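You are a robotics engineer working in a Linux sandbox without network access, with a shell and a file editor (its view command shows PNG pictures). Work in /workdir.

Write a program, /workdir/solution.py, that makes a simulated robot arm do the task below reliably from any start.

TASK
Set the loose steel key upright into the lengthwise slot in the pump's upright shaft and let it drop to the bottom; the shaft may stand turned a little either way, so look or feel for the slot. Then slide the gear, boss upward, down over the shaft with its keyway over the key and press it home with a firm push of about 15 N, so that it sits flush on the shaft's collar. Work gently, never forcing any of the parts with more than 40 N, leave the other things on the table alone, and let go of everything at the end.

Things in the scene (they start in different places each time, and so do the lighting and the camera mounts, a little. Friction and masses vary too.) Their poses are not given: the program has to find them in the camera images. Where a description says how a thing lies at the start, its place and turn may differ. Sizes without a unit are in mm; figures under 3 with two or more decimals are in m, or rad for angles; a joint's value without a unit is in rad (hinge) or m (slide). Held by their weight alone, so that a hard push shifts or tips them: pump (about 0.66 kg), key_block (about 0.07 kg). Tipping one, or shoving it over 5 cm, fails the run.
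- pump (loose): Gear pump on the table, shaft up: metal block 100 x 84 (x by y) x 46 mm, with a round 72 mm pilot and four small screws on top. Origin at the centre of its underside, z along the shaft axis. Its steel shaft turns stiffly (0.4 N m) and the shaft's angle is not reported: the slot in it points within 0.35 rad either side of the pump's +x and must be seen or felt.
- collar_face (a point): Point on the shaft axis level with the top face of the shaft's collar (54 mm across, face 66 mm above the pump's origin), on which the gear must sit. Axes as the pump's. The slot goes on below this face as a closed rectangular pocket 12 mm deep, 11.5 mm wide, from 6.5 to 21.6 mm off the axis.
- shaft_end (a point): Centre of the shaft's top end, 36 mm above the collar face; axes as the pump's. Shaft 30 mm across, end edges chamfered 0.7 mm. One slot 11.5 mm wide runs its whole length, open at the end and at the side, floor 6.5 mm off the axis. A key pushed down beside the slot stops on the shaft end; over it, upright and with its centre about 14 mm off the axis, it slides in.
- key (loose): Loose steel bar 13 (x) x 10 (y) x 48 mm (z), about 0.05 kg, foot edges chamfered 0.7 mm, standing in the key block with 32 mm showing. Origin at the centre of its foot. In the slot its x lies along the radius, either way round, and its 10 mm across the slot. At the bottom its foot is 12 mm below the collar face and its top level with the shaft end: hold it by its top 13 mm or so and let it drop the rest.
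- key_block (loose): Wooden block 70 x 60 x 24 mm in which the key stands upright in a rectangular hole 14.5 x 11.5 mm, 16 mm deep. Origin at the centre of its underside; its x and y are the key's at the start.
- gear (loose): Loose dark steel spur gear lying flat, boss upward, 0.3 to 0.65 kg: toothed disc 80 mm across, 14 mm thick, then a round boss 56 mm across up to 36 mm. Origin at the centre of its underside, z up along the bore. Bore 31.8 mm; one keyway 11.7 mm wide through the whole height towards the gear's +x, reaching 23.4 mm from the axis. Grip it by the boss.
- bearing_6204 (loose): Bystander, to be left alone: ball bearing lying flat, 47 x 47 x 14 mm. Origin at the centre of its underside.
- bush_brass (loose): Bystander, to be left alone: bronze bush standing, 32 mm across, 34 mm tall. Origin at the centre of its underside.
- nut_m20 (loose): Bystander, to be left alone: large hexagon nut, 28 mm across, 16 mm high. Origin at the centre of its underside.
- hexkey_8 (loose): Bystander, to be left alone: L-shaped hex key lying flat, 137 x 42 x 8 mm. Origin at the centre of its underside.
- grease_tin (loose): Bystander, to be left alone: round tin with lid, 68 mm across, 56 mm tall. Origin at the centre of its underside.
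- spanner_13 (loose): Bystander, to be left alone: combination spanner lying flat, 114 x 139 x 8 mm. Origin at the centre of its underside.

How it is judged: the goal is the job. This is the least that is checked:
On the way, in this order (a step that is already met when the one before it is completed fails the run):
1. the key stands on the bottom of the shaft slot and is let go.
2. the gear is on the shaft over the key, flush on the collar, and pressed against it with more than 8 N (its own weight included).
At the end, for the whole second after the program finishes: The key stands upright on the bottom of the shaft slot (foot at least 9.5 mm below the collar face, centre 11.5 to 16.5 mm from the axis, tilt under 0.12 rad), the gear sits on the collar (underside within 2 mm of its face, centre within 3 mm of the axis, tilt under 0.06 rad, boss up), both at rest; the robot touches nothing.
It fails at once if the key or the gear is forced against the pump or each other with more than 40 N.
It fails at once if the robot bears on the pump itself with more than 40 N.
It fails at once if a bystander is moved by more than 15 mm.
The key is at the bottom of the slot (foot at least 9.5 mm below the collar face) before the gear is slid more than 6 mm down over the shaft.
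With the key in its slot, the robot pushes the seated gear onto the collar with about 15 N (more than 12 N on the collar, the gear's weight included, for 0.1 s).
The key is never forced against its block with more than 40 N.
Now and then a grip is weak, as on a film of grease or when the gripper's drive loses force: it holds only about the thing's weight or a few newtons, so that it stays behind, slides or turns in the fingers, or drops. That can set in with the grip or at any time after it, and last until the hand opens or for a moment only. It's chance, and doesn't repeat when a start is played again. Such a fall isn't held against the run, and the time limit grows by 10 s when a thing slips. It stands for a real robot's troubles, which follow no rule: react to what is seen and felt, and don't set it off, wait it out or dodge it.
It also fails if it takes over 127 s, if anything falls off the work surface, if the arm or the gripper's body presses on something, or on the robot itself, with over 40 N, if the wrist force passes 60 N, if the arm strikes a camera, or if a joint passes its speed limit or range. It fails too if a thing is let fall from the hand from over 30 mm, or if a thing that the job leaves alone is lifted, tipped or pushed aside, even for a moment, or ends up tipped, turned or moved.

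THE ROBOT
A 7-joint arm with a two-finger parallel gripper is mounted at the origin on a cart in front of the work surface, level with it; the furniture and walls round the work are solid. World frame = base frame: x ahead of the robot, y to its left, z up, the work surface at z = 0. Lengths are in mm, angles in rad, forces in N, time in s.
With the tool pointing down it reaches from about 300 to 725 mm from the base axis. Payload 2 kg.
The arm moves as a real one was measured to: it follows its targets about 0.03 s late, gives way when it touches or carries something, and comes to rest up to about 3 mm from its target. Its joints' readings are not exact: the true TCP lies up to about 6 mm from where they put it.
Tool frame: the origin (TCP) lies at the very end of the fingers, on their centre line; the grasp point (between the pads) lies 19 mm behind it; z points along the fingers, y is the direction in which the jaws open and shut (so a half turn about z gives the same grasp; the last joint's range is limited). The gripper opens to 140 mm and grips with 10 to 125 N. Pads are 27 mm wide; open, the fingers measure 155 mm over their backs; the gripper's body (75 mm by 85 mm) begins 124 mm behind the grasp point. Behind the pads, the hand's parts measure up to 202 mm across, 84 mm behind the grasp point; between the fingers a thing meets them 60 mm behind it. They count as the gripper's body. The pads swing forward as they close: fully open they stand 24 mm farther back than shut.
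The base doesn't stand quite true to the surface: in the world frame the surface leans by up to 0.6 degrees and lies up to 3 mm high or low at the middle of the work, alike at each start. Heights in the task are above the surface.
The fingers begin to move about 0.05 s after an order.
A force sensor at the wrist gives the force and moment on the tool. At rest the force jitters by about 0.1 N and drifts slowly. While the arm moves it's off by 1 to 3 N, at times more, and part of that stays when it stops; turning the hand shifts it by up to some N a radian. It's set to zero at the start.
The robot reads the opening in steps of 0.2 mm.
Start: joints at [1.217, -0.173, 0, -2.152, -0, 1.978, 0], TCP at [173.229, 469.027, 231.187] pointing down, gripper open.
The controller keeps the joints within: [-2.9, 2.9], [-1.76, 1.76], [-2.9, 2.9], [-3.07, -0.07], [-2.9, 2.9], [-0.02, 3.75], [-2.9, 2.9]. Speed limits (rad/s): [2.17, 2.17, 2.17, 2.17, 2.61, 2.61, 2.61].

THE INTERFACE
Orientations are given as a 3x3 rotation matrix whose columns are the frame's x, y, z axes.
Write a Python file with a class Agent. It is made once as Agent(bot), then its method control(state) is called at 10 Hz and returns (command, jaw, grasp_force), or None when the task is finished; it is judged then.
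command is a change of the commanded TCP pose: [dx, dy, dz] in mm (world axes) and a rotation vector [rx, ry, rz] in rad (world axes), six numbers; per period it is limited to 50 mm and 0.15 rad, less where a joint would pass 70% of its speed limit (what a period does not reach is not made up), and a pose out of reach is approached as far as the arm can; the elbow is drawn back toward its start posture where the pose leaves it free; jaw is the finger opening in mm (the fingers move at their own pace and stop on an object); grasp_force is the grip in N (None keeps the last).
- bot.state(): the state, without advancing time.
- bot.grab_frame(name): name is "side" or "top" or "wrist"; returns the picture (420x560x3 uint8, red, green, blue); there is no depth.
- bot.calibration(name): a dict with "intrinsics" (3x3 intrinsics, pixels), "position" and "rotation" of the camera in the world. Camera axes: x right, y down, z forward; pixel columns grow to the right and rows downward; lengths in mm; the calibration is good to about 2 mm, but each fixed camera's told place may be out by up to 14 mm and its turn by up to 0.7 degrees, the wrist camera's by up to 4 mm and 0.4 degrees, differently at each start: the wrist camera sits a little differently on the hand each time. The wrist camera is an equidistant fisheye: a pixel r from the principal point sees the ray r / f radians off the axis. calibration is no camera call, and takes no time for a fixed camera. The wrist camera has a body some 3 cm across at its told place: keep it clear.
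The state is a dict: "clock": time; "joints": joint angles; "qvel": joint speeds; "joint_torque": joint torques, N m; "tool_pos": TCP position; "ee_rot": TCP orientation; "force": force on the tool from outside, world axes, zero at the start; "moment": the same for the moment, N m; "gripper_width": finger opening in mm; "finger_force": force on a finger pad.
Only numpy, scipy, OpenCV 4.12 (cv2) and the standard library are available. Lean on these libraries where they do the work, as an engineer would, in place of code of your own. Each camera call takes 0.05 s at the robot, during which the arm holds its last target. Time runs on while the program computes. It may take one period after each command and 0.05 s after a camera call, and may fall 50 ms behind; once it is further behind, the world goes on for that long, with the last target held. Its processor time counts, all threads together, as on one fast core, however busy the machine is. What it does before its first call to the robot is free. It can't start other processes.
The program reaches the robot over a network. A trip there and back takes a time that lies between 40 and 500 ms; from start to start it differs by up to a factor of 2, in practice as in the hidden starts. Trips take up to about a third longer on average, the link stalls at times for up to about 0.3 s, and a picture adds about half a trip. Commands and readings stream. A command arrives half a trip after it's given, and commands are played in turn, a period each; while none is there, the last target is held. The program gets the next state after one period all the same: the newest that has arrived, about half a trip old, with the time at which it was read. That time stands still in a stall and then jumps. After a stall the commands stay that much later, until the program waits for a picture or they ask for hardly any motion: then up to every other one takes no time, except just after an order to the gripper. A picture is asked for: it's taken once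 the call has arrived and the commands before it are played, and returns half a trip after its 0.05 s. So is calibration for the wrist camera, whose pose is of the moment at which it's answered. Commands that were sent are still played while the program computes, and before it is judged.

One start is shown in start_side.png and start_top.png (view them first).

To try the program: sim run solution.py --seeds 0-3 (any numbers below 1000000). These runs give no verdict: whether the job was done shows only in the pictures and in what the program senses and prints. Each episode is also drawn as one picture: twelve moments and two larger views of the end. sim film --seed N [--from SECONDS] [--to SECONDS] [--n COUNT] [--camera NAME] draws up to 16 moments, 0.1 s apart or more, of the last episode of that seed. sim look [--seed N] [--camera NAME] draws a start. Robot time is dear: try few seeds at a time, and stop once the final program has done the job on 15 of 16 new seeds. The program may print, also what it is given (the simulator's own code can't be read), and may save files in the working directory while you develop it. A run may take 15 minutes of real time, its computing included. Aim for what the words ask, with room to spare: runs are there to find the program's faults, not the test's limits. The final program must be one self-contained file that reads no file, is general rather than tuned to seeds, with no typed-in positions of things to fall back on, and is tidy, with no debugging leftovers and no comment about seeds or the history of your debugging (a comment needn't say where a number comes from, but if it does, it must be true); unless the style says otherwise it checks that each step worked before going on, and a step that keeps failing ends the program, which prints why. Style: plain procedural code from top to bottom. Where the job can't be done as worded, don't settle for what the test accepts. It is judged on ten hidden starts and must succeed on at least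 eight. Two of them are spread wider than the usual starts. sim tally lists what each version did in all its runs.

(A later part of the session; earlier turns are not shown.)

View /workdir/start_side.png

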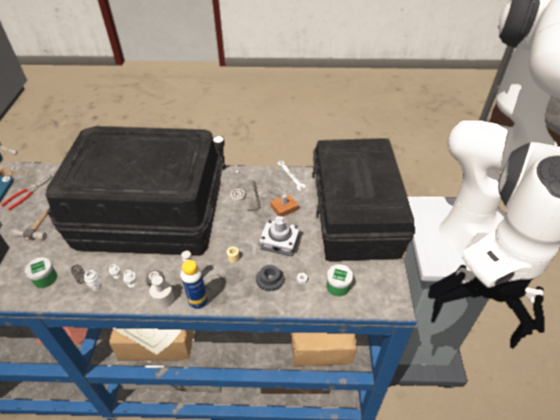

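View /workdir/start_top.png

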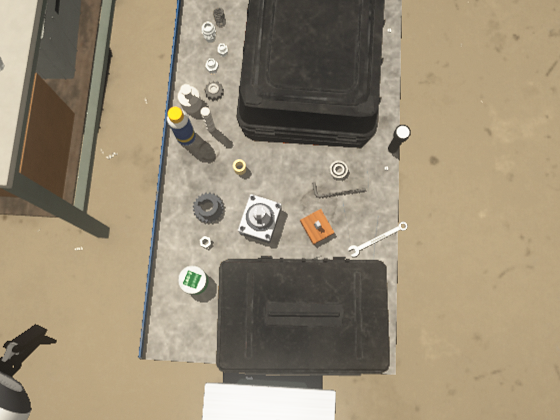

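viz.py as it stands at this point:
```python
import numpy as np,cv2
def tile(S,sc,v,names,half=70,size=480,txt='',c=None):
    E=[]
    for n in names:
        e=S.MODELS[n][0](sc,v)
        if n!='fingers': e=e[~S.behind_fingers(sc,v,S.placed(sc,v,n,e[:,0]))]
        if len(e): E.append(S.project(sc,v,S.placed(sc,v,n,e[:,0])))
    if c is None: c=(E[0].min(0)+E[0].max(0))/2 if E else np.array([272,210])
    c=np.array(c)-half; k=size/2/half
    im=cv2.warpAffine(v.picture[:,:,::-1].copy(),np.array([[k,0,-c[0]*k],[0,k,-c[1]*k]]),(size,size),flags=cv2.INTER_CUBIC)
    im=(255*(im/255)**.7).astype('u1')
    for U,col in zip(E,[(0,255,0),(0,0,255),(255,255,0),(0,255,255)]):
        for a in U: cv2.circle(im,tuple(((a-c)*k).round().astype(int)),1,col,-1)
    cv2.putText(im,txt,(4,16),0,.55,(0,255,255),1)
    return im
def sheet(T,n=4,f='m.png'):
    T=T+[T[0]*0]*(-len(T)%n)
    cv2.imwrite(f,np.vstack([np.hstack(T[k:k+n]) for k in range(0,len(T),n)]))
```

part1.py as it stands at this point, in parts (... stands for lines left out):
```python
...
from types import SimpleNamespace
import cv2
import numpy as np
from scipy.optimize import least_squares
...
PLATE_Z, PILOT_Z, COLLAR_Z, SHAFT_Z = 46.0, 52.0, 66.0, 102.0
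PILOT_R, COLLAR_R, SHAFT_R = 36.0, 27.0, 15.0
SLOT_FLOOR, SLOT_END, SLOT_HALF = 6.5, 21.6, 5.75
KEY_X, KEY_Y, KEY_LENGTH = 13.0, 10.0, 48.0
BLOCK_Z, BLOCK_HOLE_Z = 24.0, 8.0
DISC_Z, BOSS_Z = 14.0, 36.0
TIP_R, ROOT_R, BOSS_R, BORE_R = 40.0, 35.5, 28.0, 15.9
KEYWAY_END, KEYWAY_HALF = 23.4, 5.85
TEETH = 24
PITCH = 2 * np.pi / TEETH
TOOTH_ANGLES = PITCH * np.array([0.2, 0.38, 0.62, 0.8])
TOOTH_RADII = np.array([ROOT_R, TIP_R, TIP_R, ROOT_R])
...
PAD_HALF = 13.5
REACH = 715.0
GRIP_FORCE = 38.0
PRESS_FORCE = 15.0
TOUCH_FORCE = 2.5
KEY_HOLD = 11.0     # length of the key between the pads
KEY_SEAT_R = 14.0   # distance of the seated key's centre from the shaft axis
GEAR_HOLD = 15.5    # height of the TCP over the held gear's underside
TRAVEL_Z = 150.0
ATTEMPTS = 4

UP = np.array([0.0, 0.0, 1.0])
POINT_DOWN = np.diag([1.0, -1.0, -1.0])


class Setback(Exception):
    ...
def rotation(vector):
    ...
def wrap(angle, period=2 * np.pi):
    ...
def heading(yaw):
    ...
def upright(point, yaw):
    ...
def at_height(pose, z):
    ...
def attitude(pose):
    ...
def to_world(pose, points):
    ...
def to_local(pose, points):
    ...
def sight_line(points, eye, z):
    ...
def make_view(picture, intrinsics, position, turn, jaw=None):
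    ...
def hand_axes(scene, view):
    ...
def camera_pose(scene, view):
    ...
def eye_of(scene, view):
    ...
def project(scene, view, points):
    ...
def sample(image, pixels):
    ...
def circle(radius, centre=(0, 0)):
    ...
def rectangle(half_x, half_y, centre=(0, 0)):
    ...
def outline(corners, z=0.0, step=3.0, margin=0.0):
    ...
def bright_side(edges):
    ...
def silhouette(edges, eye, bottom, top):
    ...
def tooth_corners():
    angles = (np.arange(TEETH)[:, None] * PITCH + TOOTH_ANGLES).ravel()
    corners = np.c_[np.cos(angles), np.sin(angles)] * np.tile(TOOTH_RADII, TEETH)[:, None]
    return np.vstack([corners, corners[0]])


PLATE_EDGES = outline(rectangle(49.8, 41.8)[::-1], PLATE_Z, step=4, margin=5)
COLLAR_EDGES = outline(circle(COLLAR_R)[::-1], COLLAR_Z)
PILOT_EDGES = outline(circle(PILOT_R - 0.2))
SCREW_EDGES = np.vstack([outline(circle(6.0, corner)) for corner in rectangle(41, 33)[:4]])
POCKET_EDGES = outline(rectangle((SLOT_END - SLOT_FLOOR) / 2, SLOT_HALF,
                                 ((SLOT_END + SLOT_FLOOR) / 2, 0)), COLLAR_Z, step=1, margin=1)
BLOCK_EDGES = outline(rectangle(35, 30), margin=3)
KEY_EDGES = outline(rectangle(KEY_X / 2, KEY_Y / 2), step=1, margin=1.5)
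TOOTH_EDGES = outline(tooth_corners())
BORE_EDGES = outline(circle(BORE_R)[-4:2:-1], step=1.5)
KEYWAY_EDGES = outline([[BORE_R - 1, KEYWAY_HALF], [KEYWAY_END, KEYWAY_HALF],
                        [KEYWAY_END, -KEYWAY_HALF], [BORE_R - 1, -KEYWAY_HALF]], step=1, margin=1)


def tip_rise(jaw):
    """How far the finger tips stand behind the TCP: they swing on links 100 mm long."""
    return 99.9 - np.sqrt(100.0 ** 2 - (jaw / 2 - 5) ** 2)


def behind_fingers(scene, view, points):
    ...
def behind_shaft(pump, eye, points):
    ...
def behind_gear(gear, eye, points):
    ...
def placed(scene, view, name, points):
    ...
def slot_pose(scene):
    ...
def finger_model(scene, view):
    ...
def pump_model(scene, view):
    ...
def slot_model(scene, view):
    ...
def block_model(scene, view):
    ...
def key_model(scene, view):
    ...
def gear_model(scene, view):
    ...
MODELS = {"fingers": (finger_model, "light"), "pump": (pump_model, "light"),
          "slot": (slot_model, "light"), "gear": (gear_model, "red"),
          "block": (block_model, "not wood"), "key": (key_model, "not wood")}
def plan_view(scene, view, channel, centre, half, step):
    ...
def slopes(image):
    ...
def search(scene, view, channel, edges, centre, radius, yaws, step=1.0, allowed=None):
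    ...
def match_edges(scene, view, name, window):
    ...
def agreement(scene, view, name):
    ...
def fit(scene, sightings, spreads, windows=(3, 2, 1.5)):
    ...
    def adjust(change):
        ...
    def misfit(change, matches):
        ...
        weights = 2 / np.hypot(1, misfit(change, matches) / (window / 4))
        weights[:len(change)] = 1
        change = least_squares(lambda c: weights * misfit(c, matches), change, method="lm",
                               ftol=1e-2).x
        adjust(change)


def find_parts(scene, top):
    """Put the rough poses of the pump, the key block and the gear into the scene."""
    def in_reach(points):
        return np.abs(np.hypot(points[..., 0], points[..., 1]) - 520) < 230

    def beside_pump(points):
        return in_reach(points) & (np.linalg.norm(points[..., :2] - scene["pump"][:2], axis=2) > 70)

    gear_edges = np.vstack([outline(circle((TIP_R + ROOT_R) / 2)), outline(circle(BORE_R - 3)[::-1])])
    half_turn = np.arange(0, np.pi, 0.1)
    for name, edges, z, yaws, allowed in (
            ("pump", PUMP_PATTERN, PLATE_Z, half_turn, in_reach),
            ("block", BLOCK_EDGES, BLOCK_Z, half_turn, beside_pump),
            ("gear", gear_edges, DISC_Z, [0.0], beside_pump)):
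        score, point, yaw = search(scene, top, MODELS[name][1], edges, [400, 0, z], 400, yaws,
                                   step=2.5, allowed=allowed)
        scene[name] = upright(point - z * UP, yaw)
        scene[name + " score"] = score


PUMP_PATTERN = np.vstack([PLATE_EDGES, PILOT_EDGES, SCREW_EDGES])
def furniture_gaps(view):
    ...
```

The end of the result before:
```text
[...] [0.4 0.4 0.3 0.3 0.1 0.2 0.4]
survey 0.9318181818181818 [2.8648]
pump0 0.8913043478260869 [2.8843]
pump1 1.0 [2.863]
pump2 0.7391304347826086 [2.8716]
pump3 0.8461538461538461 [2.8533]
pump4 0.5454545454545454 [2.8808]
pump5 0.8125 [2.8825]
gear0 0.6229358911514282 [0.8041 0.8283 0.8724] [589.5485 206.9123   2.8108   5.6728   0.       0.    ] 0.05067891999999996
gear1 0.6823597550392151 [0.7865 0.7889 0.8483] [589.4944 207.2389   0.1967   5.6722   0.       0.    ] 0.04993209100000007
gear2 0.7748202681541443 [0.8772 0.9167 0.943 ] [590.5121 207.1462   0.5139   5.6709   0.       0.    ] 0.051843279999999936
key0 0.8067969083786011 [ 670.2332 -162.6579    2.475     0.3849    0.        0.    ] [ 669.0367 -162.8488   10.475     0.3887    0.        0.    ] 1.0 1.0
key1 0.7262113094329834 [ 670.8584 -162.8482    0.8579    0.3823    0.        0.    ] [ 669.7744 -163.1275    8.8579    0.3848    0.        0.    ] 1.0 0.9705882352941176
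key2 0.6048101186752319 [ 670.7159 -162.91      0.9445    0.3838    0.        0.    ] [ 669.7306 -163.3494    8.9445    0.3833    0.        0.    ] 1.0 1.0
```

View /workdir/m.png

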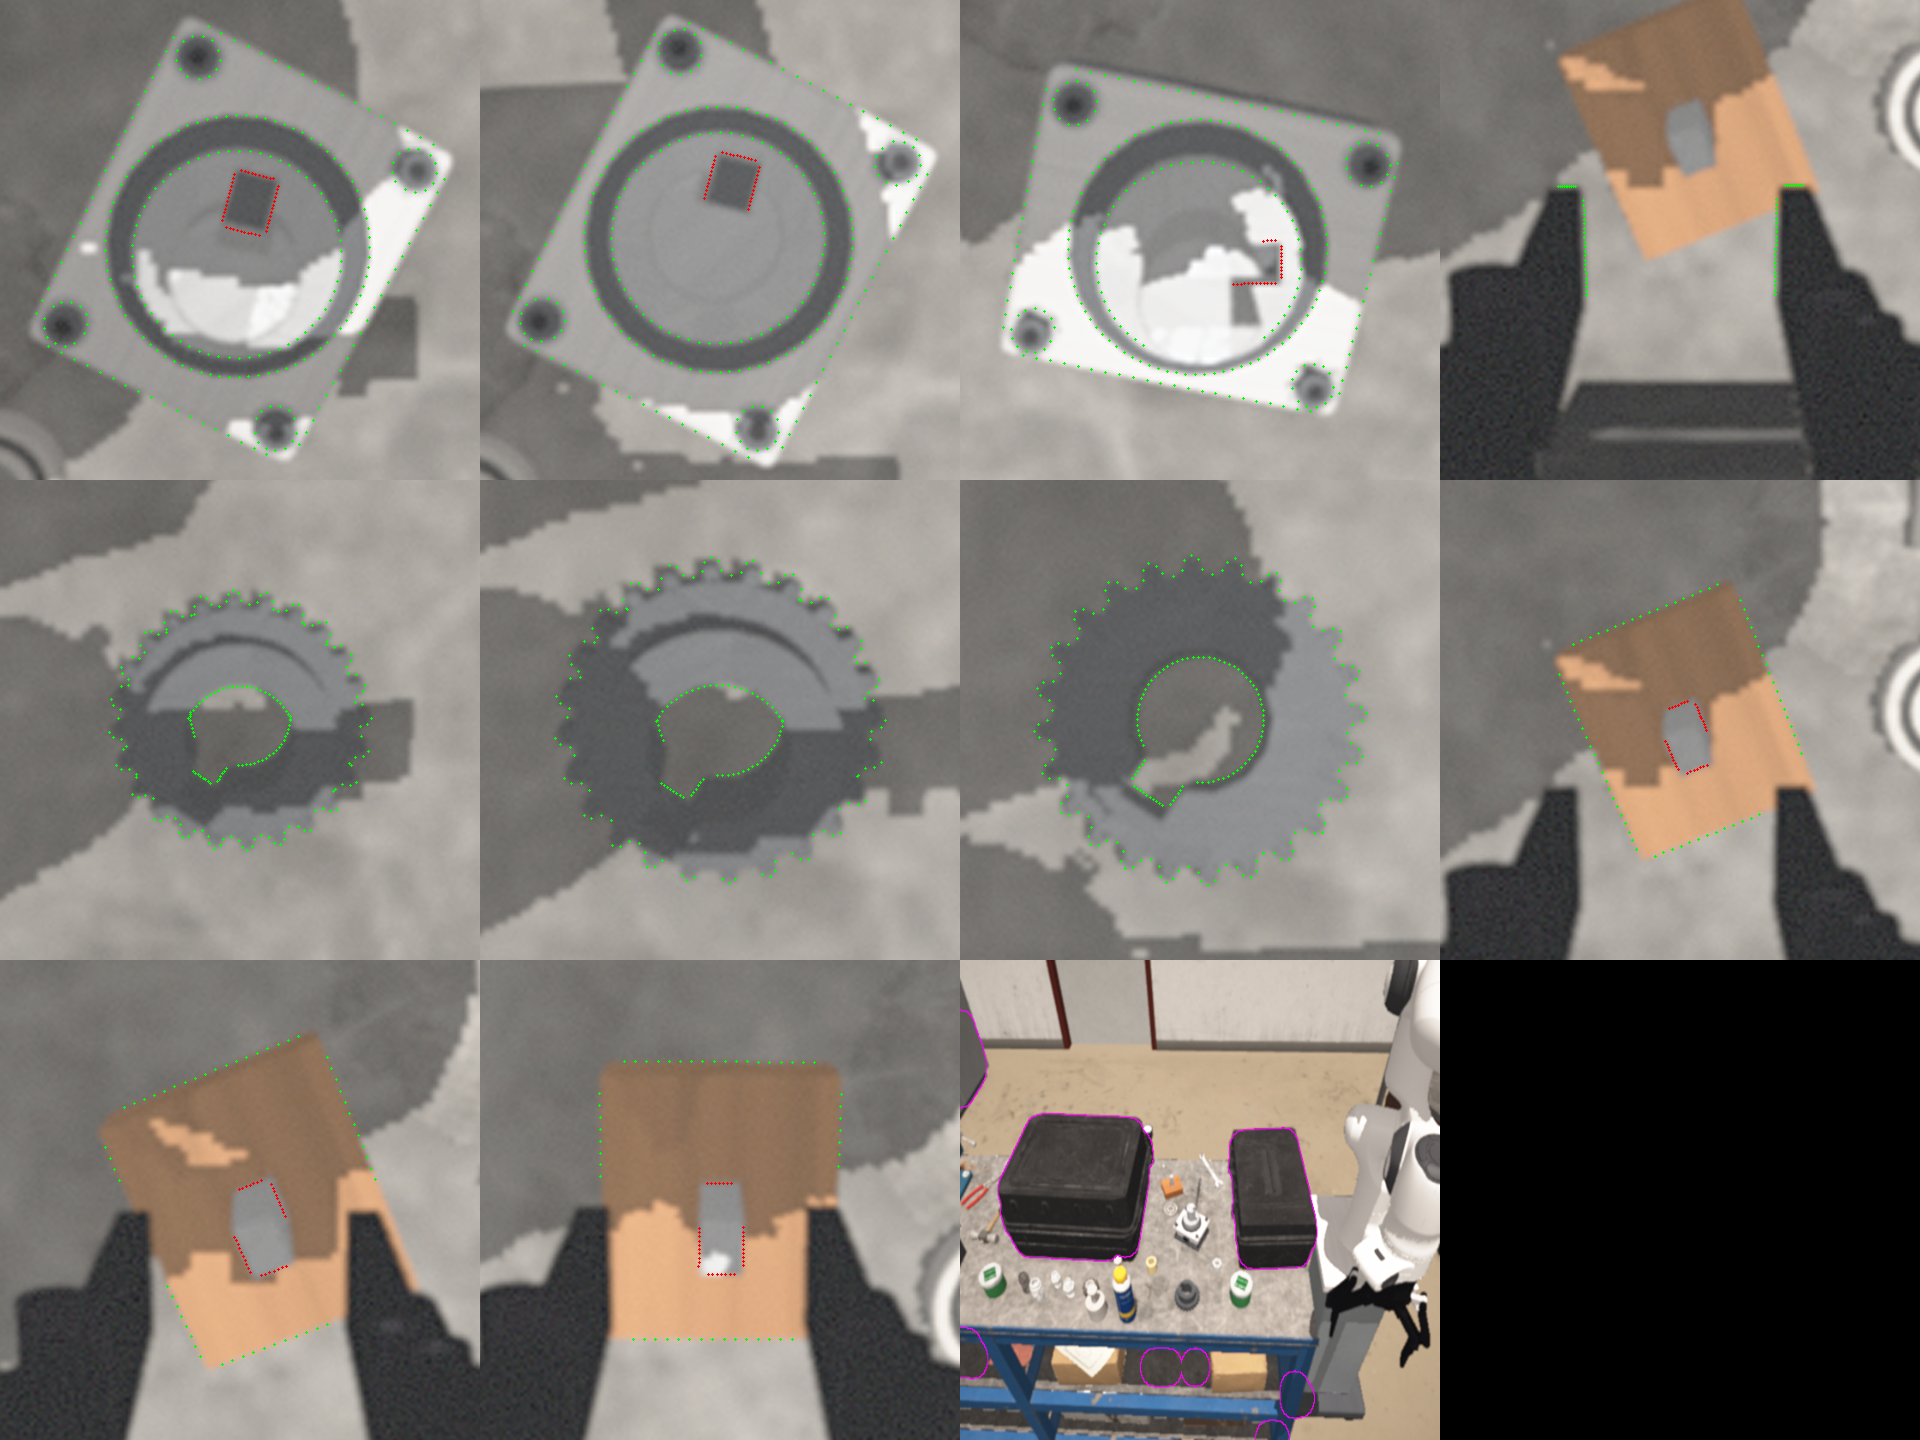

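```bash
cd /workdir; python3 - <<'E'
s=open('part1.py').read()
s=s[:s.index('def find_parts')]
s=s.replace('''[BORE_R - 1, -KEYWAY_HALF]], step=1, margin=1)
''','''[BORE_R - 1, -KEYWAY_HALF]], step=1, margin=1)
PUMP_PATTERN = np.vstack([PLATE_EDGES, PILOT_EDGES, SCREW_EDGES])
GEAR_PATTERN = np.vstack([outline(circle((TIP_R + ROOT_R) / 2)), outline(circle(BORE_R - 3)[::-1])])
''')
s+='''def spot(scene, view, name, edges, z, radius, yaws, **options):
    """Search for a part, by its edges at height z, round the place that the scene has for it."""
    pose = scene[name]
    score, point, yaw = search(scene, view, MODELS[name][1], edges, pose[:3] + z * UP, radius,
                               pose[3] + np.asarray(yaws), **options)
    if score < 0.3:
        raise Setback(f"the {name} is not to be seen")
    scene[name] = np.r_[point - z * UP, yaw, scene["pump"][4:]]


def best_guess(scene, views, name, guesses):
    """Put the value into the scene with which the named model agrees best with the views."""
    scene[name] = max(guesses, key=lambda guess: sum(agreement({**scene, name: guess}, view, name)
                                                     for view in views))


def confirm(scene, views, name, least):
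    if max(agreement(scene, view, name) for view in views) < least:
        raise Setback(f"the {name} does not look as it should")


def in_reach(points):
    return np.abs(np.hypot(points[..., 0], points[..., 1]) - 520) < 230


def find_parts(scene, top):
    """Put the rough poses of the pump, the key block and the gear into the scene."""
    def beside_pump(points):
        return in_reach(points) & (np.linalg.norm(points[..., :2] - scene["pump"][:2], axis=2) > 70)

    half_turn = np.arange(0, np.pi, 0.12)
    for name, edges, z, yaws, allowed in (("pump", PUMP_PATTERN, PLATE_Z, half_turn, in_reach),
                                          ("block", BLOCK_EDGES, BLOCK_Z, half_turn, beside_pump),
                                          ("gear", GEAR_PATTERN, DISC_Z, [0.0], beside_pump)):
        scene[name] = upright(sight_line(top.position + top.turn.T[2:], top.position, 0)[0], 0)
        spot(scene, top, name, edges, z, 350, yaws, step=2.5, allowed=allowed)


# ---------------------------------------------------------------- room for the hand

def furniture_gaps(view):
    """Each pixel's distance from the large dark shapes in a fixed camera's picture."""
    light = cv2.medianBlur(view.picture.max(axis=2), 5)
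    dark = (light < 0.55 * np.median(light)).astype(np.uint8)
    dark = cv2.morphologyEx(dark, cv2.MORPH_CLOSE, np.ones((3, 3)))
    dark = cv2.morphologyEx(dark, cv2.MORPH_OPEN, np.ones((27, 27)))
    return (cv2.distanceTransform(1 - dark, cv2.DIST_L2, 5)
            - cv2.distanceTransform(dark, cv2.DIST_L2, 5))


def crowding(rig, pose, jaw):
    """By how many mm a hand pose lacks room. A point is free if either fixed camera sees it so."""
    rise = tip_rise(jaw)
    sections = ((14, jaw / 2 + 8, rise), (19, jaw / 2 + 32, rise + 70), (19, 63 + 0.27 * jaw, 120),
                (38, 63 + 0.15 * jaw, 170))
    hand = [np.c_[rectangle(x, y), np.full(5, z)] for x, y, z in sections]
    points = to_world(pose, np.vstack(hand + [[-90, 0, 205]]))
    gaps = [sample(gap, project(rig.scene, view, points[None]))[0]
            * np.linalg.norm(points - view.position, axis=1) / view.intrinsics[0, 0]
            for view, gap in rig.furniture]
    wrist_turn = abs(pose[3] - np.arctan2(pose[1], pose[0]))
    return (max(0, 25 - np.max(gaps, axis=0).min()) + max(0, np.hypot(*pose[:2]) - REACH)
            + max(0, np.hypot(*points.T[:2]).max() - REACH - 60) + 1000 * max(0, wrist_turn - 2.6))


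def level(rig, point, yaw):
    """The pose at a point that stands square to the work surface."""
    return np.r_[point, yaw, rig.scene["pump"][4:]]


def viewpoint(rig, point, z, yaw, jaw):
    """A pose near this yaw that puts the wrist camera as well over the point as there is room."""
    options = []
    for turn in np.arange(-1.5, 1.6, 0.25):
        camera = rotation(UP * (yaw + turn)) @ POINT_DOWN @ rig.scene["mount"][:3]
        for share in (1.0, 0.8, 0.5, 0.0):
            pose = level(rig, np.r_[point[:2] - share * camera[:2], z], yaw + turn)
            options.append((crowding(rig, pose, jaw) + 3 * abs(turn) + 10 * (1 - share), pose))
    return min(options, key=lambda option: option[0])[1]


# ---------------------------------------------------------------- moving and sensing

def hand_pose(rig):
    """The measured pose of the hand."""
    axes = rotation(rig.scene["hand error"]) @ rig.state["ee_rot"] @ POINT_DOWN
    lean = np.cross(UP, axes[:, 2]) / np.sinc(np.arccos(min(axes[2, 2], 1.0)) / np.pi)
    x, y, _ = rotation(-lean) @ axes[:, 0]
    return np.r_[rig.state["tool_pos"], rig.goal[3] + wrap(np.arctan2(y, x) - rig.goal[3]), lean[:2]]


def tick(rig):
    """Command the goal for one period; the trim makes up for the arm's sag and friction."""
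    target = rig.goal + rig.trim
    turn = cv2.Rodrigues(attitude(target) @ attitude(rig.sent).T)[0].ravel()
    command, rig.sent = np.r_[target[:3] - rig.sent[:3], turn], target
    before = rig.state["clock"]
    yield command, rig.jaw, GRIP_FORCE
    rig.fresh = rig.state["clock"] > before
    if rig.held_width and rig.state["gripper_width"] < rig.held_width - 4:
        rig.held_width = None
        raise Setback("the part slipped out of the fingers")


def hold(rig, periods):
    """Keep the goal until this many new readings have come."""
    while periods > 0:
        yield from tick(rig)
        periods -= rig.fresh


def move(rig, pose, speed=300.0):
    start, change = rig.goal, pose - rig.goal
    distance, angle = np.linalg.norm(change[:3]), np.linalg.norm(change[3:])
    duration = max(distance / speed, 0.1 * np.sqrt(distance), angle / 0.9, 0.9 * np.sqrt(angle), 0.2)
    for phase in np.linspace(0, np.pi, int(np.ceil(10 * duration)) + 1)[1:]:
        rig.goal = start + change * (1 - np.cos(phase)) / 2
        yield from tick(rig)


def travel(rig, pose, z=TRAVEL_Z):
    """Go up, across at a height of at least z, and down."""
    if rig.goal[2] < z - 0.5:
        yield from move(rig, at_height(rig.goal, z))
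    yield from move(rig, at_height(pose, max(z, pose[2])))
    if pose[2] < z:
        yield from move(rig, pose)


def steer(rig, axes):
    """Trim the chosen axes a little toward the goal; returns their errors."""
    error = (rig.goal - hand_pose(rig)) * axes
    if rig.fresh:
        rig.trim = rig.trim + 0.1 * np.clip(error, -TRIM_STEP, TRIM_STEP)
    return error


def line_up(rig, pose):
    """Move to a pose in free air and take out what the arm falls short of it."""
    yield from move(rig, pose)
    yield from hold(rig, 6)
    for _ in range(15):
        if np.linalg.norm(steer(rig, 1)[:2]) < 0.25:
            break
        yield from tick(rig)


def look(rig):
    """Come to rest and take a wrist picture."""
    yield from hold(rig, 4)
    for _ in range(3):
        picture = rig.bot.grab_frame("wrist")
        rig.state = state = rig.bot.state()
        if np.abs(state["qvel"]).max() < 0.01:
            break
    rig.trim = rig.sent - hand_pose(rig)
    return make_view(picture, rig.intrinsics, state["tool_pos"], state["ee_rot"],
                     state["gripper_width"])


def fixed_view(rig, name):
    camera = rig.bot.calibration(name)
    return make_view(rig.bot.grab_frame(name), camera["intrinsics"], camera["position"],
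                     camera["rotation"])


def upward_force(rig):
    return rig.state["force"][2]


def feel_down(rig, z, rest, lead=4.0, steered=True):
    """Lower the hand to z; True if it touches something first. rest is the force in free air.

    The goal never runs more than lead below the hand, which bounds the force however late the
    readings come.
    """
    waited = 0
    for _ in range(150):
        height = hand_pose(rig)[2]
        if upward_force(rig) - rest > TOUCH_FORCE:
            rig.goal = at_height(rig.goal, height - 1.5)
            return True
        waited += rig.fresh and rig.goal[2] <= z
        if height < z + 0.7 or waited > 10:
            return False
        if steered:
            steer(rig, SIDEWAYS)
        rig.goal = at_height(rig.goal, max(z, height - lead, rig.goal[2] - lead / 6))
        yield from tick(rig)
    raise Setback("the hand does not go down")


def wiggle_in(rig, z, twist):
    """Rub a lightly pressed part round in a growing spiral; True once the hand sinks below z."""
    centre = at_height(rig.goal, z - 1.2)
    for step in range(70):
        angle, growth = 0.45 * step, min(1.0, 0.25 + step / 70)
        rig.goal = centre + growth * upright(3 * heading(angle), twist * np.sin(0.62 * angle))
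        yield from tick(rig)
        if hand_pose(rig)[2] < z:
            rig.goal = hand_pose(rig)
            yield from hold(rig, 6)
            return True
    rig.goal = centre
    return False


def insert(rig, rim_z, seat_z, rest, twist):
    """Lower a held part that meets the shaft end with the hand at rim_z, down to about seat_z."""
    touched = yield from feel_down(rig, rim_z - 5, rest, lead=3.5)
    for _ in range(3):
        if not touched:
            yield from feel_down(rig, seat_z + 4, rest, lead=7, steered=False)
            yield from feel_down(rig, seat_z - 4, rest, steered=False)
        height = hand_pose(rig)[2]
        if height < seat_z + 2.5:
            return
        print(f"the part stops {height - seat_z:.1f} mm short; feeling for the way in")
        if not (yield from wiggle_in(rig, height - 1.5, twist)):
            break
        touched = False
    raise Setback("the part does not go in")


def grip(rig, width):
    rig.jaw = 0.0
    yield from hold(rig, 9)
    if abs(rig.state["gripper_width"] - width) > 2:
        raise Setback(f"the fingers closed to {rig.state['gripper_width']:.1f} mm, not {width} mm")
    rig.held_width = width


def release(rig, jaw):
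    rig.held_width, rig.jaw = None, jaw
    yield from hold(rig, 4)


# ---------------------------------------------------------------- the pump

def tap_shaft(rig, point, clearance):
    """Touch down on a point of the shaft end with the shut fingers; returns the height felt."""
    rig.jaw = 0.0
    yield from travel(rig, level(rig, point + clearance * UP, rig.goal[3]), LOOK_Z)
    yield from hold(rig, 7)
    if not (yield from feel_down(rig, point[2] - 8, upward_force(rig))):
        raise Setback("the shaft end is not where it was seen")
    height = hand_pose(rig)[2]
    yield from move(rig, at_height(rig.goal, max(LOOK_Z, height + 10)))
    return height


def measure_pump(rig):
    """Find the pump and its slot, and with the same pictures calibrate the wrist camera."""
    scene, views = rig.scene, []
    outward = np.arctan2(scene["pump"][1], scene["pump"][0])
    for z, yaw, rig.jaw in ((230, 0.9, 140), (LOOK_Z, 1.3, 40), (LOOK_Z, 0, 140), (LOOK_Z, -1.3, 40)):
        yield from move(rig, viewpoint(rig, scene["pump"], z, outward + yaw, rig.jaw))
        views.append((yield from look(rig)))
        if len(views) == 1:
            spot(scene, views[0], "pump", PUMP_PATTERN, PLATE_Z, 50, np.arange(-0.2, 0.21, 0.04))
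            fit(scene, [(views[0], "pump")], {"pump": [5, 5, 3, 0.05, 0, 0]})
    fingers = [(view, "fingers") for view in views]
    sightings = fingers + [(view, "pump") for view in views]
    spreads = {"mount": [3, 3, 3, 0.015, 0.015, 0.01], "zoom": [0.015], "hand error": [0.007] * 3,
               "pump": [9, 9, 5, 0.05, 0.007, 0.007]}
    fit(scene, fingers, {"mount": [3, 3, 3, 0.01, 0.01, 0.005]}, (16, 12, 8, 4))
    fit(scene, sightings, spreads, (8, 5, 3, 2, 1.5))
    confirm(scene, views, "fingers", 0.7)
    confirm(scene, views, "pump", 0.6)
    rig.trim = rig.sent - hand_pose(rig)

    turns = np.arange(-0.44, 0.45, 0.04)
    best_guess(scene, views, "slot", scene["pump"][3] + np.r_[turns, turns + np.pi][:, None])
    fit(scene, [(view, "slot") for view in views], {"slot": [0.1]}, (2, 1.5))
    confirm(scene, views, "slot", 0.6)
    felt = yield from tap_shaft(rig, to_world(scene["pump"], SHAFT_Z * UP), 6)
    scene["shaft end"] = felt


# ---------------------------------------------------------------- the key

def roomiest_grasp(rig, point, yaw, jaw):
    """Of the hand poses half a turn apart, the one with most room and the least wrist turn."""
    poses = [level(rig, point, wrap(yaw, np.pi) + turn) for turn in (0, -np.pi, np.pi)]
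    return min(poses, key=lambda pose: crowding(rig, pose, jaw) + 5 * abs(pose[3]))


def take_key(rig):
    """Pull the key out of its block by its top end."""
    scene = rig.scene
    rig.jaw = 36.0
    yaw = wrap(scene["block"][3], np.pi)
    yield from travel(rig, viewpoint(rig, scene["block"], LOOK_Z, yaw, rig.jaw), LOOK_Z)
    above = yield from look(rig)
    spot(scene, above, "block", BLOCK_EDGES, BLOCK_Z, 50, np.arange(-0.3, 0.31, 0.04))
    fit(scene, [(above, "block")], {"block": [3, 3, 3, 0.05, 0, 0]}, (5, 3, 1.5))
    scene["key"] = np.r_[to_world(scene["block"], BLOCK_HOLE_Z * UP), scene["block"][3:]]
    fit(scene, [(above, "key")], {"key": [1, 1, 0, 0.02, 0, 0]})

    over = roomiest_grasp(rig, to_world(scene["key"], (KEY_LENGTH + 8) * UP), scene["key"][3], rig.jaw)
    yield from travel(rig, over, LOOK_Z)
    close = yield from look(rig)
    fit(scene, [(above, "key"), (close, "key")], {"key": [2, 2, 3, 0.01, 0, 0]})
    confirm(scene, [close], "key", 0.6)
    yield from line_up(rig, level(rig, to_world(scene["key"], (KEY_LENGTH - KEY_HOLD) * UP), over[3]))
    yield from grip(rig, KEY_Y)
    offset = to_local(hand_pose(rig), scene["key"][:3]) * [1, 0, 1]
    yield from move(rig, at_height(rig.goal, rig.goal[2] + 20), speed=25)
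    yield from look(rig)
    return offset


def set_key(rig):
    scene = rig.scene
    foot = yield from take_key(rig)
    rim_z = scene["shaft end"] - foot[2]

    def over_slot():
        mouth = to_world(slot_pose(scene), [KEY_SEAT_R + 0.5, 0, SHAFT_Z])
        pose = roomiest_grasp(rig, mouth, scene["slot"][0], KEY_Y)
        return np.r_[to_world(pose, -foot)[:2], rim_z + 5, pose[3:]]

    yield from travel(rig, over_slot())
    view = yield from look(rig)
    fit(scene, [(view, "pump"), (view, "slot")], {"pump": [0.3, 0.3, 0, 0, 0, 0]}, (2, 1.5))
    yield from line_up(rig, over_slot())
    rest = upward_force(rig)
    yield from insert(rig, rim_z, scene["shaft end"], rest, 0.0)
    yield from move(rig, at_height(rig.goal, hand_pose(rig)[2] + 0.5))
    yield from hold(rig, 2)
    yield from release(rig, 30.0)
    yield from look(rig)
    yield from travel(rig, viewpoint(rig, scene["pump"], LOOK_Z, rig.goal[3], rig.jaw), LOOK_Z)
    yield from look(rig)


# ---------------------------------------------------------------- the gear

def measure_gear(rig):
    scene = rig.scene
    rig.jaw = GEAR_JAW
    yield from travel(rig, viewpoint(rig, scene["gear"], LOOK_Z, 0.0, rig.jaw), LOOK_Z)
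    view = yield from look(rig)
    spot(scene, view, "gear", TOOTH_EDGES, DISC_Z, 60, np.arange(6) * PITCH / 6)
    fit(scene, [(view, "gear")], {"gear": [3, 3, 3, 0.05, 0, 0]}, (2, 1.5))
    best_guess(scene, [view], "gear",
               [scene["gear"] + upright(0 * UP, tooth * PITCH) for tooth in range(TEETH)])
    confirm(scene, [view], "gear", 0.5)
    return view


def gear_grasp_yaw(rig):
    """The yaw to take the gear at which leaves most room there and, once turned, on the shaft."""
    scene = rig.scene
    options = []
    shortest = wrap(scene["slot"][0] - scene["gear"][3])
    for turn in (shortest, shortest - np.copysign(2 * np.pi, shortest)):
        for yaw in np.arange(-3, 3.01, 0.15):
            take = level(rig, to_world(scene["gear"], GEAR_HOLD * UP), yaw)
            place = level(rig, to_world(scene["pump"], (COLLAR_Z + GEAR_HOLD) * UP), yaw + turn)
            options.append((crowding(rig, take, GEAR_JAW) + crowding(rig, place, GEAR_JAW)
                            + 3 * abs(turn) + abs(yaw - rig.goal[3]) + 0.5 * (yaw + turn) ** 2, yaw))
    return min(options)[1]


def mount_gear(rig):
    scene = rig.scene
    above = yield from measure_gear(rig)
    yaw = gear_grasp_yaw(rig)
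    yield from travel(rig, level(rig, to_world(scene["gear"], (BOSS_Z + 6) * UP), yaw), LOOK_Z)
    close = yield from look(rig)
    fit(scene, [(above, "gear"), (close, "gear")], {"gear": [3, 3, 3, 0.05, 0, 0]})
    yield from line_up(rig, level(rig, to_world(scene["gear"], GEAR_HOLD * UP), yaw))
    empty = upward_force(rig)
    yield from grip(rig, 2 * BOSS_R)
    offset = to_local(hand_pose(rig), scene["gear"][:3]) * [1, 0, 1]
    twist = scene["gear"][3] - hand_pose(rig)[3]
    outward = np.arctan2(scene["pump"][1], scene["pump"][0])
    over = level(rig, to_world(scene["pump"], SHAFT_Z * UP), outward + wrap(scene["slot"][0] - twist - outward))
    over = np.r_[to_world(over, -offset)[:2], scene["shaft end"] - offset[2] + 8, over[3:]]
    yield from travel(rig, over, over[2] + 8)
    view = yield from look(rig)
    hand = hand_pose(rig)
    scene["gear"] = np.r_[to_world(hand, offset), hand[3] + twist, hand[4:]]
    fit(scene, [(view, "gear")], {"gear": [1, 0.3, 1, 0.03, 0, 0]})
    fit(scene, [(view, "pump")], {"pump": [0.3, 0.3, 0, 0, 0, 0]}, (2, 1.5))
    rim_z = hand[2] + scene["shaft end"] - scene["gear"][2]
    shift = to_world(scene["pump"], SHAFT_Z * UP) - scene["gear"][:3]
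    yield from line_up(rig, level(rig, np.r_[hand[:2] + shift[:2], rim_z + 4],
                                  hand[3] + wrap(scene["slot"][0] - scene["gear"][3])))
    yield from insert(rig, rim_z, rim_z - BOSS_Z, upward_force(rig), 0.1)
    steady = 0
    for _ in range(60):
        lack = PRESS_FORCE - (upward_force(rig) - empty)
        steady = steady + 1 if abs(lack) < 1.5 else 0
        if steady > 5:
            break
        if rig.fresh:
            rig.goal = at_height(rig.goal, rig.goal[2] - 0.04 * lack)
        yield from tick(rig)
    yield from move(rig, at_height(rig.goal, hand_pose(rig)[2] - 3))
    yield from hold(rig, 2)
    yield from release(rig, GEAR_JAW)
    yield from travel(rig, viewpoint(rig, scene["pump"], LOOK_Z, rig.goal[3], rig.jaw), LOOK_Z)
    view = yield from look(rig)
    scene["gear"] = np.r_[to_world(scene["pump"], COLLAR_Z * UP), slot_pose(scene)[3:]]
    fit(scene, [(view, "gear")], {"gear": [2, 2, 3, 0.05, 0, 0]})


# ---------------------------------------------------------------- the job

def job(rig):
    camera = rig.bot.calibration("wrist")
    top, side = fixed_view(rig, "top"), fixed_view(rig, "side")
    rig.state = rig.bot.state()
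    axes = np.array(rig.state["ee_rot"])
    rig.intrinsics = camera["intrinsics"]
    rig.scene = {"zoom": np.ones(1), "hand error": np.zeros(3),
                 "mount": np.r_[axes.T @ (camera["position"] - rig.state["tool_pos"]),
                                cv2.Rodrigues(axes.T @ camera["rotation"])[0].ravel()]}
    rig.goal = rig.sent = hand_pose(rig)
    rig.furniture = [(view, furniture_gaps(view)) for view in (top, side)]
    try:
        find_parts(rig.scene, top)
        yield from measure_pump(rig)
        yield from set_key(rig)
        yield from mount_gear(rig)
    except Setback as setback:
        print(f"giving up: {setback}")


class Agent:
    def __init__(self, bot):
        cv2.setNumThreads(1)
        self.rig = SimpleNamespace(bot=bot, goal=np.zeros(6), trim=np.zeros(6), jaw=140.0,
                                   held_width=None, fresh=True)
        self.commands = job(self.rig)

    def control(self, state):
        self.rig.state = state
        return next(self.commands, None)
'''
s=s.replace('''TRAVEL_Z = 150.0
''','''GEAR_JAW = 72.0
LOOK_Z = 120.0      # the empty hand clears the shaft at this height
TRAVEL_Z = 150.0
TRIM_STEP = np.array([2, 2, 2, 0.01, 0.01, 0.01])
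SIDEWAYS = np.array([1, 1, 0, 1, 1, 1])
''')
open('solution.py','w').write(s)
E
cat > hook.py <<'E'

import pickle as _pk, sys as _sys, time as _tm, traceback as _tb, copy as _cp
np.set_printoptions(precision=3,suppress=True,linewidth=200)
_R={'views':[],'fits':[],'log':[]}; _rig=[None]
_mv,_fit,_search=make_view,fit,search
def make_view(*a,**k):
    v=_mv(*a,**k); v.id=len(_R['views']); _R['views'].append(a); return v
def fit(scene,sightings,spreads,*a):
    b={k:np.array(scene[k]) for k in spreads}; _fit(scene,sightings,spreads,*a)
    _R['fits'].append((_rig[0].state['clock'],_sys._getframe(1).f_code.co_name,[(v.id,n) for v,n in sightings],b,_cp.deepcopy(scene)))
def search(*a,**k):
    r=_search(*a,**k); _R.setdefault('scores',[]).append(round(r[0],2)); return r
_A=Agent
class Agent(_A):
    def control(s,st):
        _rig[0]=s.rig
        try: r=_A.control(s,st)
        except Exception: print(_tb.format_exc()); r=None
        g=s.commands; n=[]
        while g is not None and getattr(g,'gi_frame',None): n.append(g.gi_code.co_name); g=g.gi_yieldfrom
        _R['log'].append((st,s.rig.goal.copy(),s.rig.trim.copy(),'/'.join(n[1:-1])))
        if r is None or len(_R['log'])%100==0:
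            name='d/r%07d.pkl'%(int(_R['views'][0][2].sum()*1000)%10**7)
            _pk.dump(_R,open(name,'wb'))
            if len(_R['log'])<=100: print('REC',name)
        return r
E
cat > go.sh <<'E'
cat solution.py hook.py $2 > dev.py; sim run dev.py --seeds $1 | tee out.txt
awk '/^seed .*:/&&!/drawn/{s=$2;sub(":","",s)} /REC/{system("mv "$2" d/s"s".pkl")}' out.txt
E
cat > an.py <<'E'
import sys,pickle,numpy as np,solution as S
from viz import *
np.set_printoptions(precision=3,suppress=True,linewidth=200)
def load(s):
    R=pickle.load(open(f'd/s{s}.pkl','rb')); R['V']=[S.make_view(*a) for a in R['views']]; return R
if __name__=='__main__':
    R=load(sys.argv[1])
    if len(sys.argv)>2:
        for st,g,t,n in R['log']:
            if float(sys.argv[2])<=st['clock']<=float(sys.argv[3]): print('%.2f z%.1f'%(st['clock'],st['tool_pos'][2]),(st['tool_pos']-g[:3]).round(2),st['force'].round(1),round(st['gripper_width'],1),round(st['finger_force']),n)
        sys.exit()
    print(R['scores']);T=[]
    for t,f,sg,b,sc in R['fits']:
        print('%.1f'%t,f,{k:sc[k]-b[k] for k in b},[(i,n,round(float(S.agreement(sc,R['V'][i],n)),2)) for i,n in sg])
    print(sc)
    for i,v in enumerate(R['V']):
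        if v.jaw is None: continue
        F=[f for f in R['fits'] if any(j==i for j,n in f[2])]
        N=list(dict.fromkeys(n for f in F for j,n in f[2] if j==i and n!='fingers'))
        T.append(tile(S,F[-1][4] if F else sc,v,N,half=80,txt=str(i),c=None if N else (270,190)))
    sheet(T)
    last=None
    for st,g,t,n in R['log']:
        n='/'.join(n.split('/')[:-1]) if n.count('/')>1 else n
        if n!=last: print('%.1f'%st['clock'],n.split('/')[-1],end='; '); last=n
E
bash go.sh 0; python3 an.py 0
```

View /workdir/m.png

```text
seed 0: ran (24.87 s, 0.99 s of it while the program computed)
  peaks (forces smoothed over 0.04 s; joint_speed as a share of its limit): {'wrist_N': 5.6, 'joint_speed': 0.6}
  printed:
    REC d/r1728379.pkl
    giving up: the fingers closed to 7.1 mm, not 10.0 mm
seed 0 drawn, picture: /workdir/pics/film_3_0.png
1 run
[0.92, 0.92, 0.65, 0.86, 0.8]
4.8 measure_pump {'pump': array([ 0.276,  0.585, -2.383, -0.018,  0.   ,  0.   ])} [(2, 'pump', 0.93)]
12.5 measure_pump {'mount': array([-0.775,  1.348,  2.219,  0.005, -0.001,  0.003])} [(2, 'fingers', 0.97), (3, 'fingers', 1.0), (4, 'fingers', 1.0), (5, 'fingers', 1.0)]
12.5 measure_pump {'mount': array([-1.265,  1.08 ,  1.849, -0.003,  0.01 ,  0.   ]), 'zoom': array([-0.005]), 'hand error': array([ 0.009, -0.013, -0.006]), 'pump': array([ 2.609,  0.607, -2.347, -0.006,  0.001, -0.009])} [(2, 'fingers', 0.97), (3, 'fingers', 1.0), (4, 'fingers', 1.0), (5, 'fingers', 1.0), (2, 'pump', 0.93), (3, 'pump', 0.96), (4, 'pump', 1.0), (5, 'pump', 0.99)]
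12.5 measure_pump {'slot': array([0.02])} [(2, 'slot', 1.0), (3, 'slot', 1.0), (4, 'slot', 0.92), (5, 'slot', 0.86)]
19.2 take_key {'block': array([1.052, 0.42 , 0.04 , 0.003, 0.   , 0.   ])} [(6, 'block', 1.0)]
19.2 take_key {'key': array([-1.097, -0.48 ,  0.   , -0.   ,  0.   ,  0.   ])} [(6, 'key', 1.0)]
21.2 take_key {'key': array([-0.089,  0.286, -1.034, -0.002,  0.   ,  0.   ])} [(6, 'key', 1.0), (7, 'key', 1.0)]
{'zoom': array([0.995]), 'hand error': array([ 0.009, -0.013, -0.006]), 'mount': array([ -74.218,   -1.554, -220.266,   -0.167,    0.179,   -1.562]), 'pump': array([586.397,   5.016,  -4.73 ,   2.657,   0.001,  -0.009]), 'block': array([ 672.564, -162.755,    0.04 ,    0.383,    0.001,   -0.009]), 'gear': array([602.012, 208.325,   0.   ,   0.   ,   0.   ,   0.   ]), 'slot': array([2.876]), 'shaft end': np.float64(100.60254314110252), 'key': array([ 671.303, -162.96 ,    7.006,    0.381,    0.001,   -0.009])}
0.0 move; 4.0 look; 4.4 move; 6.0 look; 6.4 move; 10.2 look; 10.6 move; 11.6 look; 12.0 travel; 14.1 tap_shaft; 16.4 travel; 18.3 look; 18.7 travel; 20.3 look; 20.7 line_up; 22.4 grip; 23.3 ;
```

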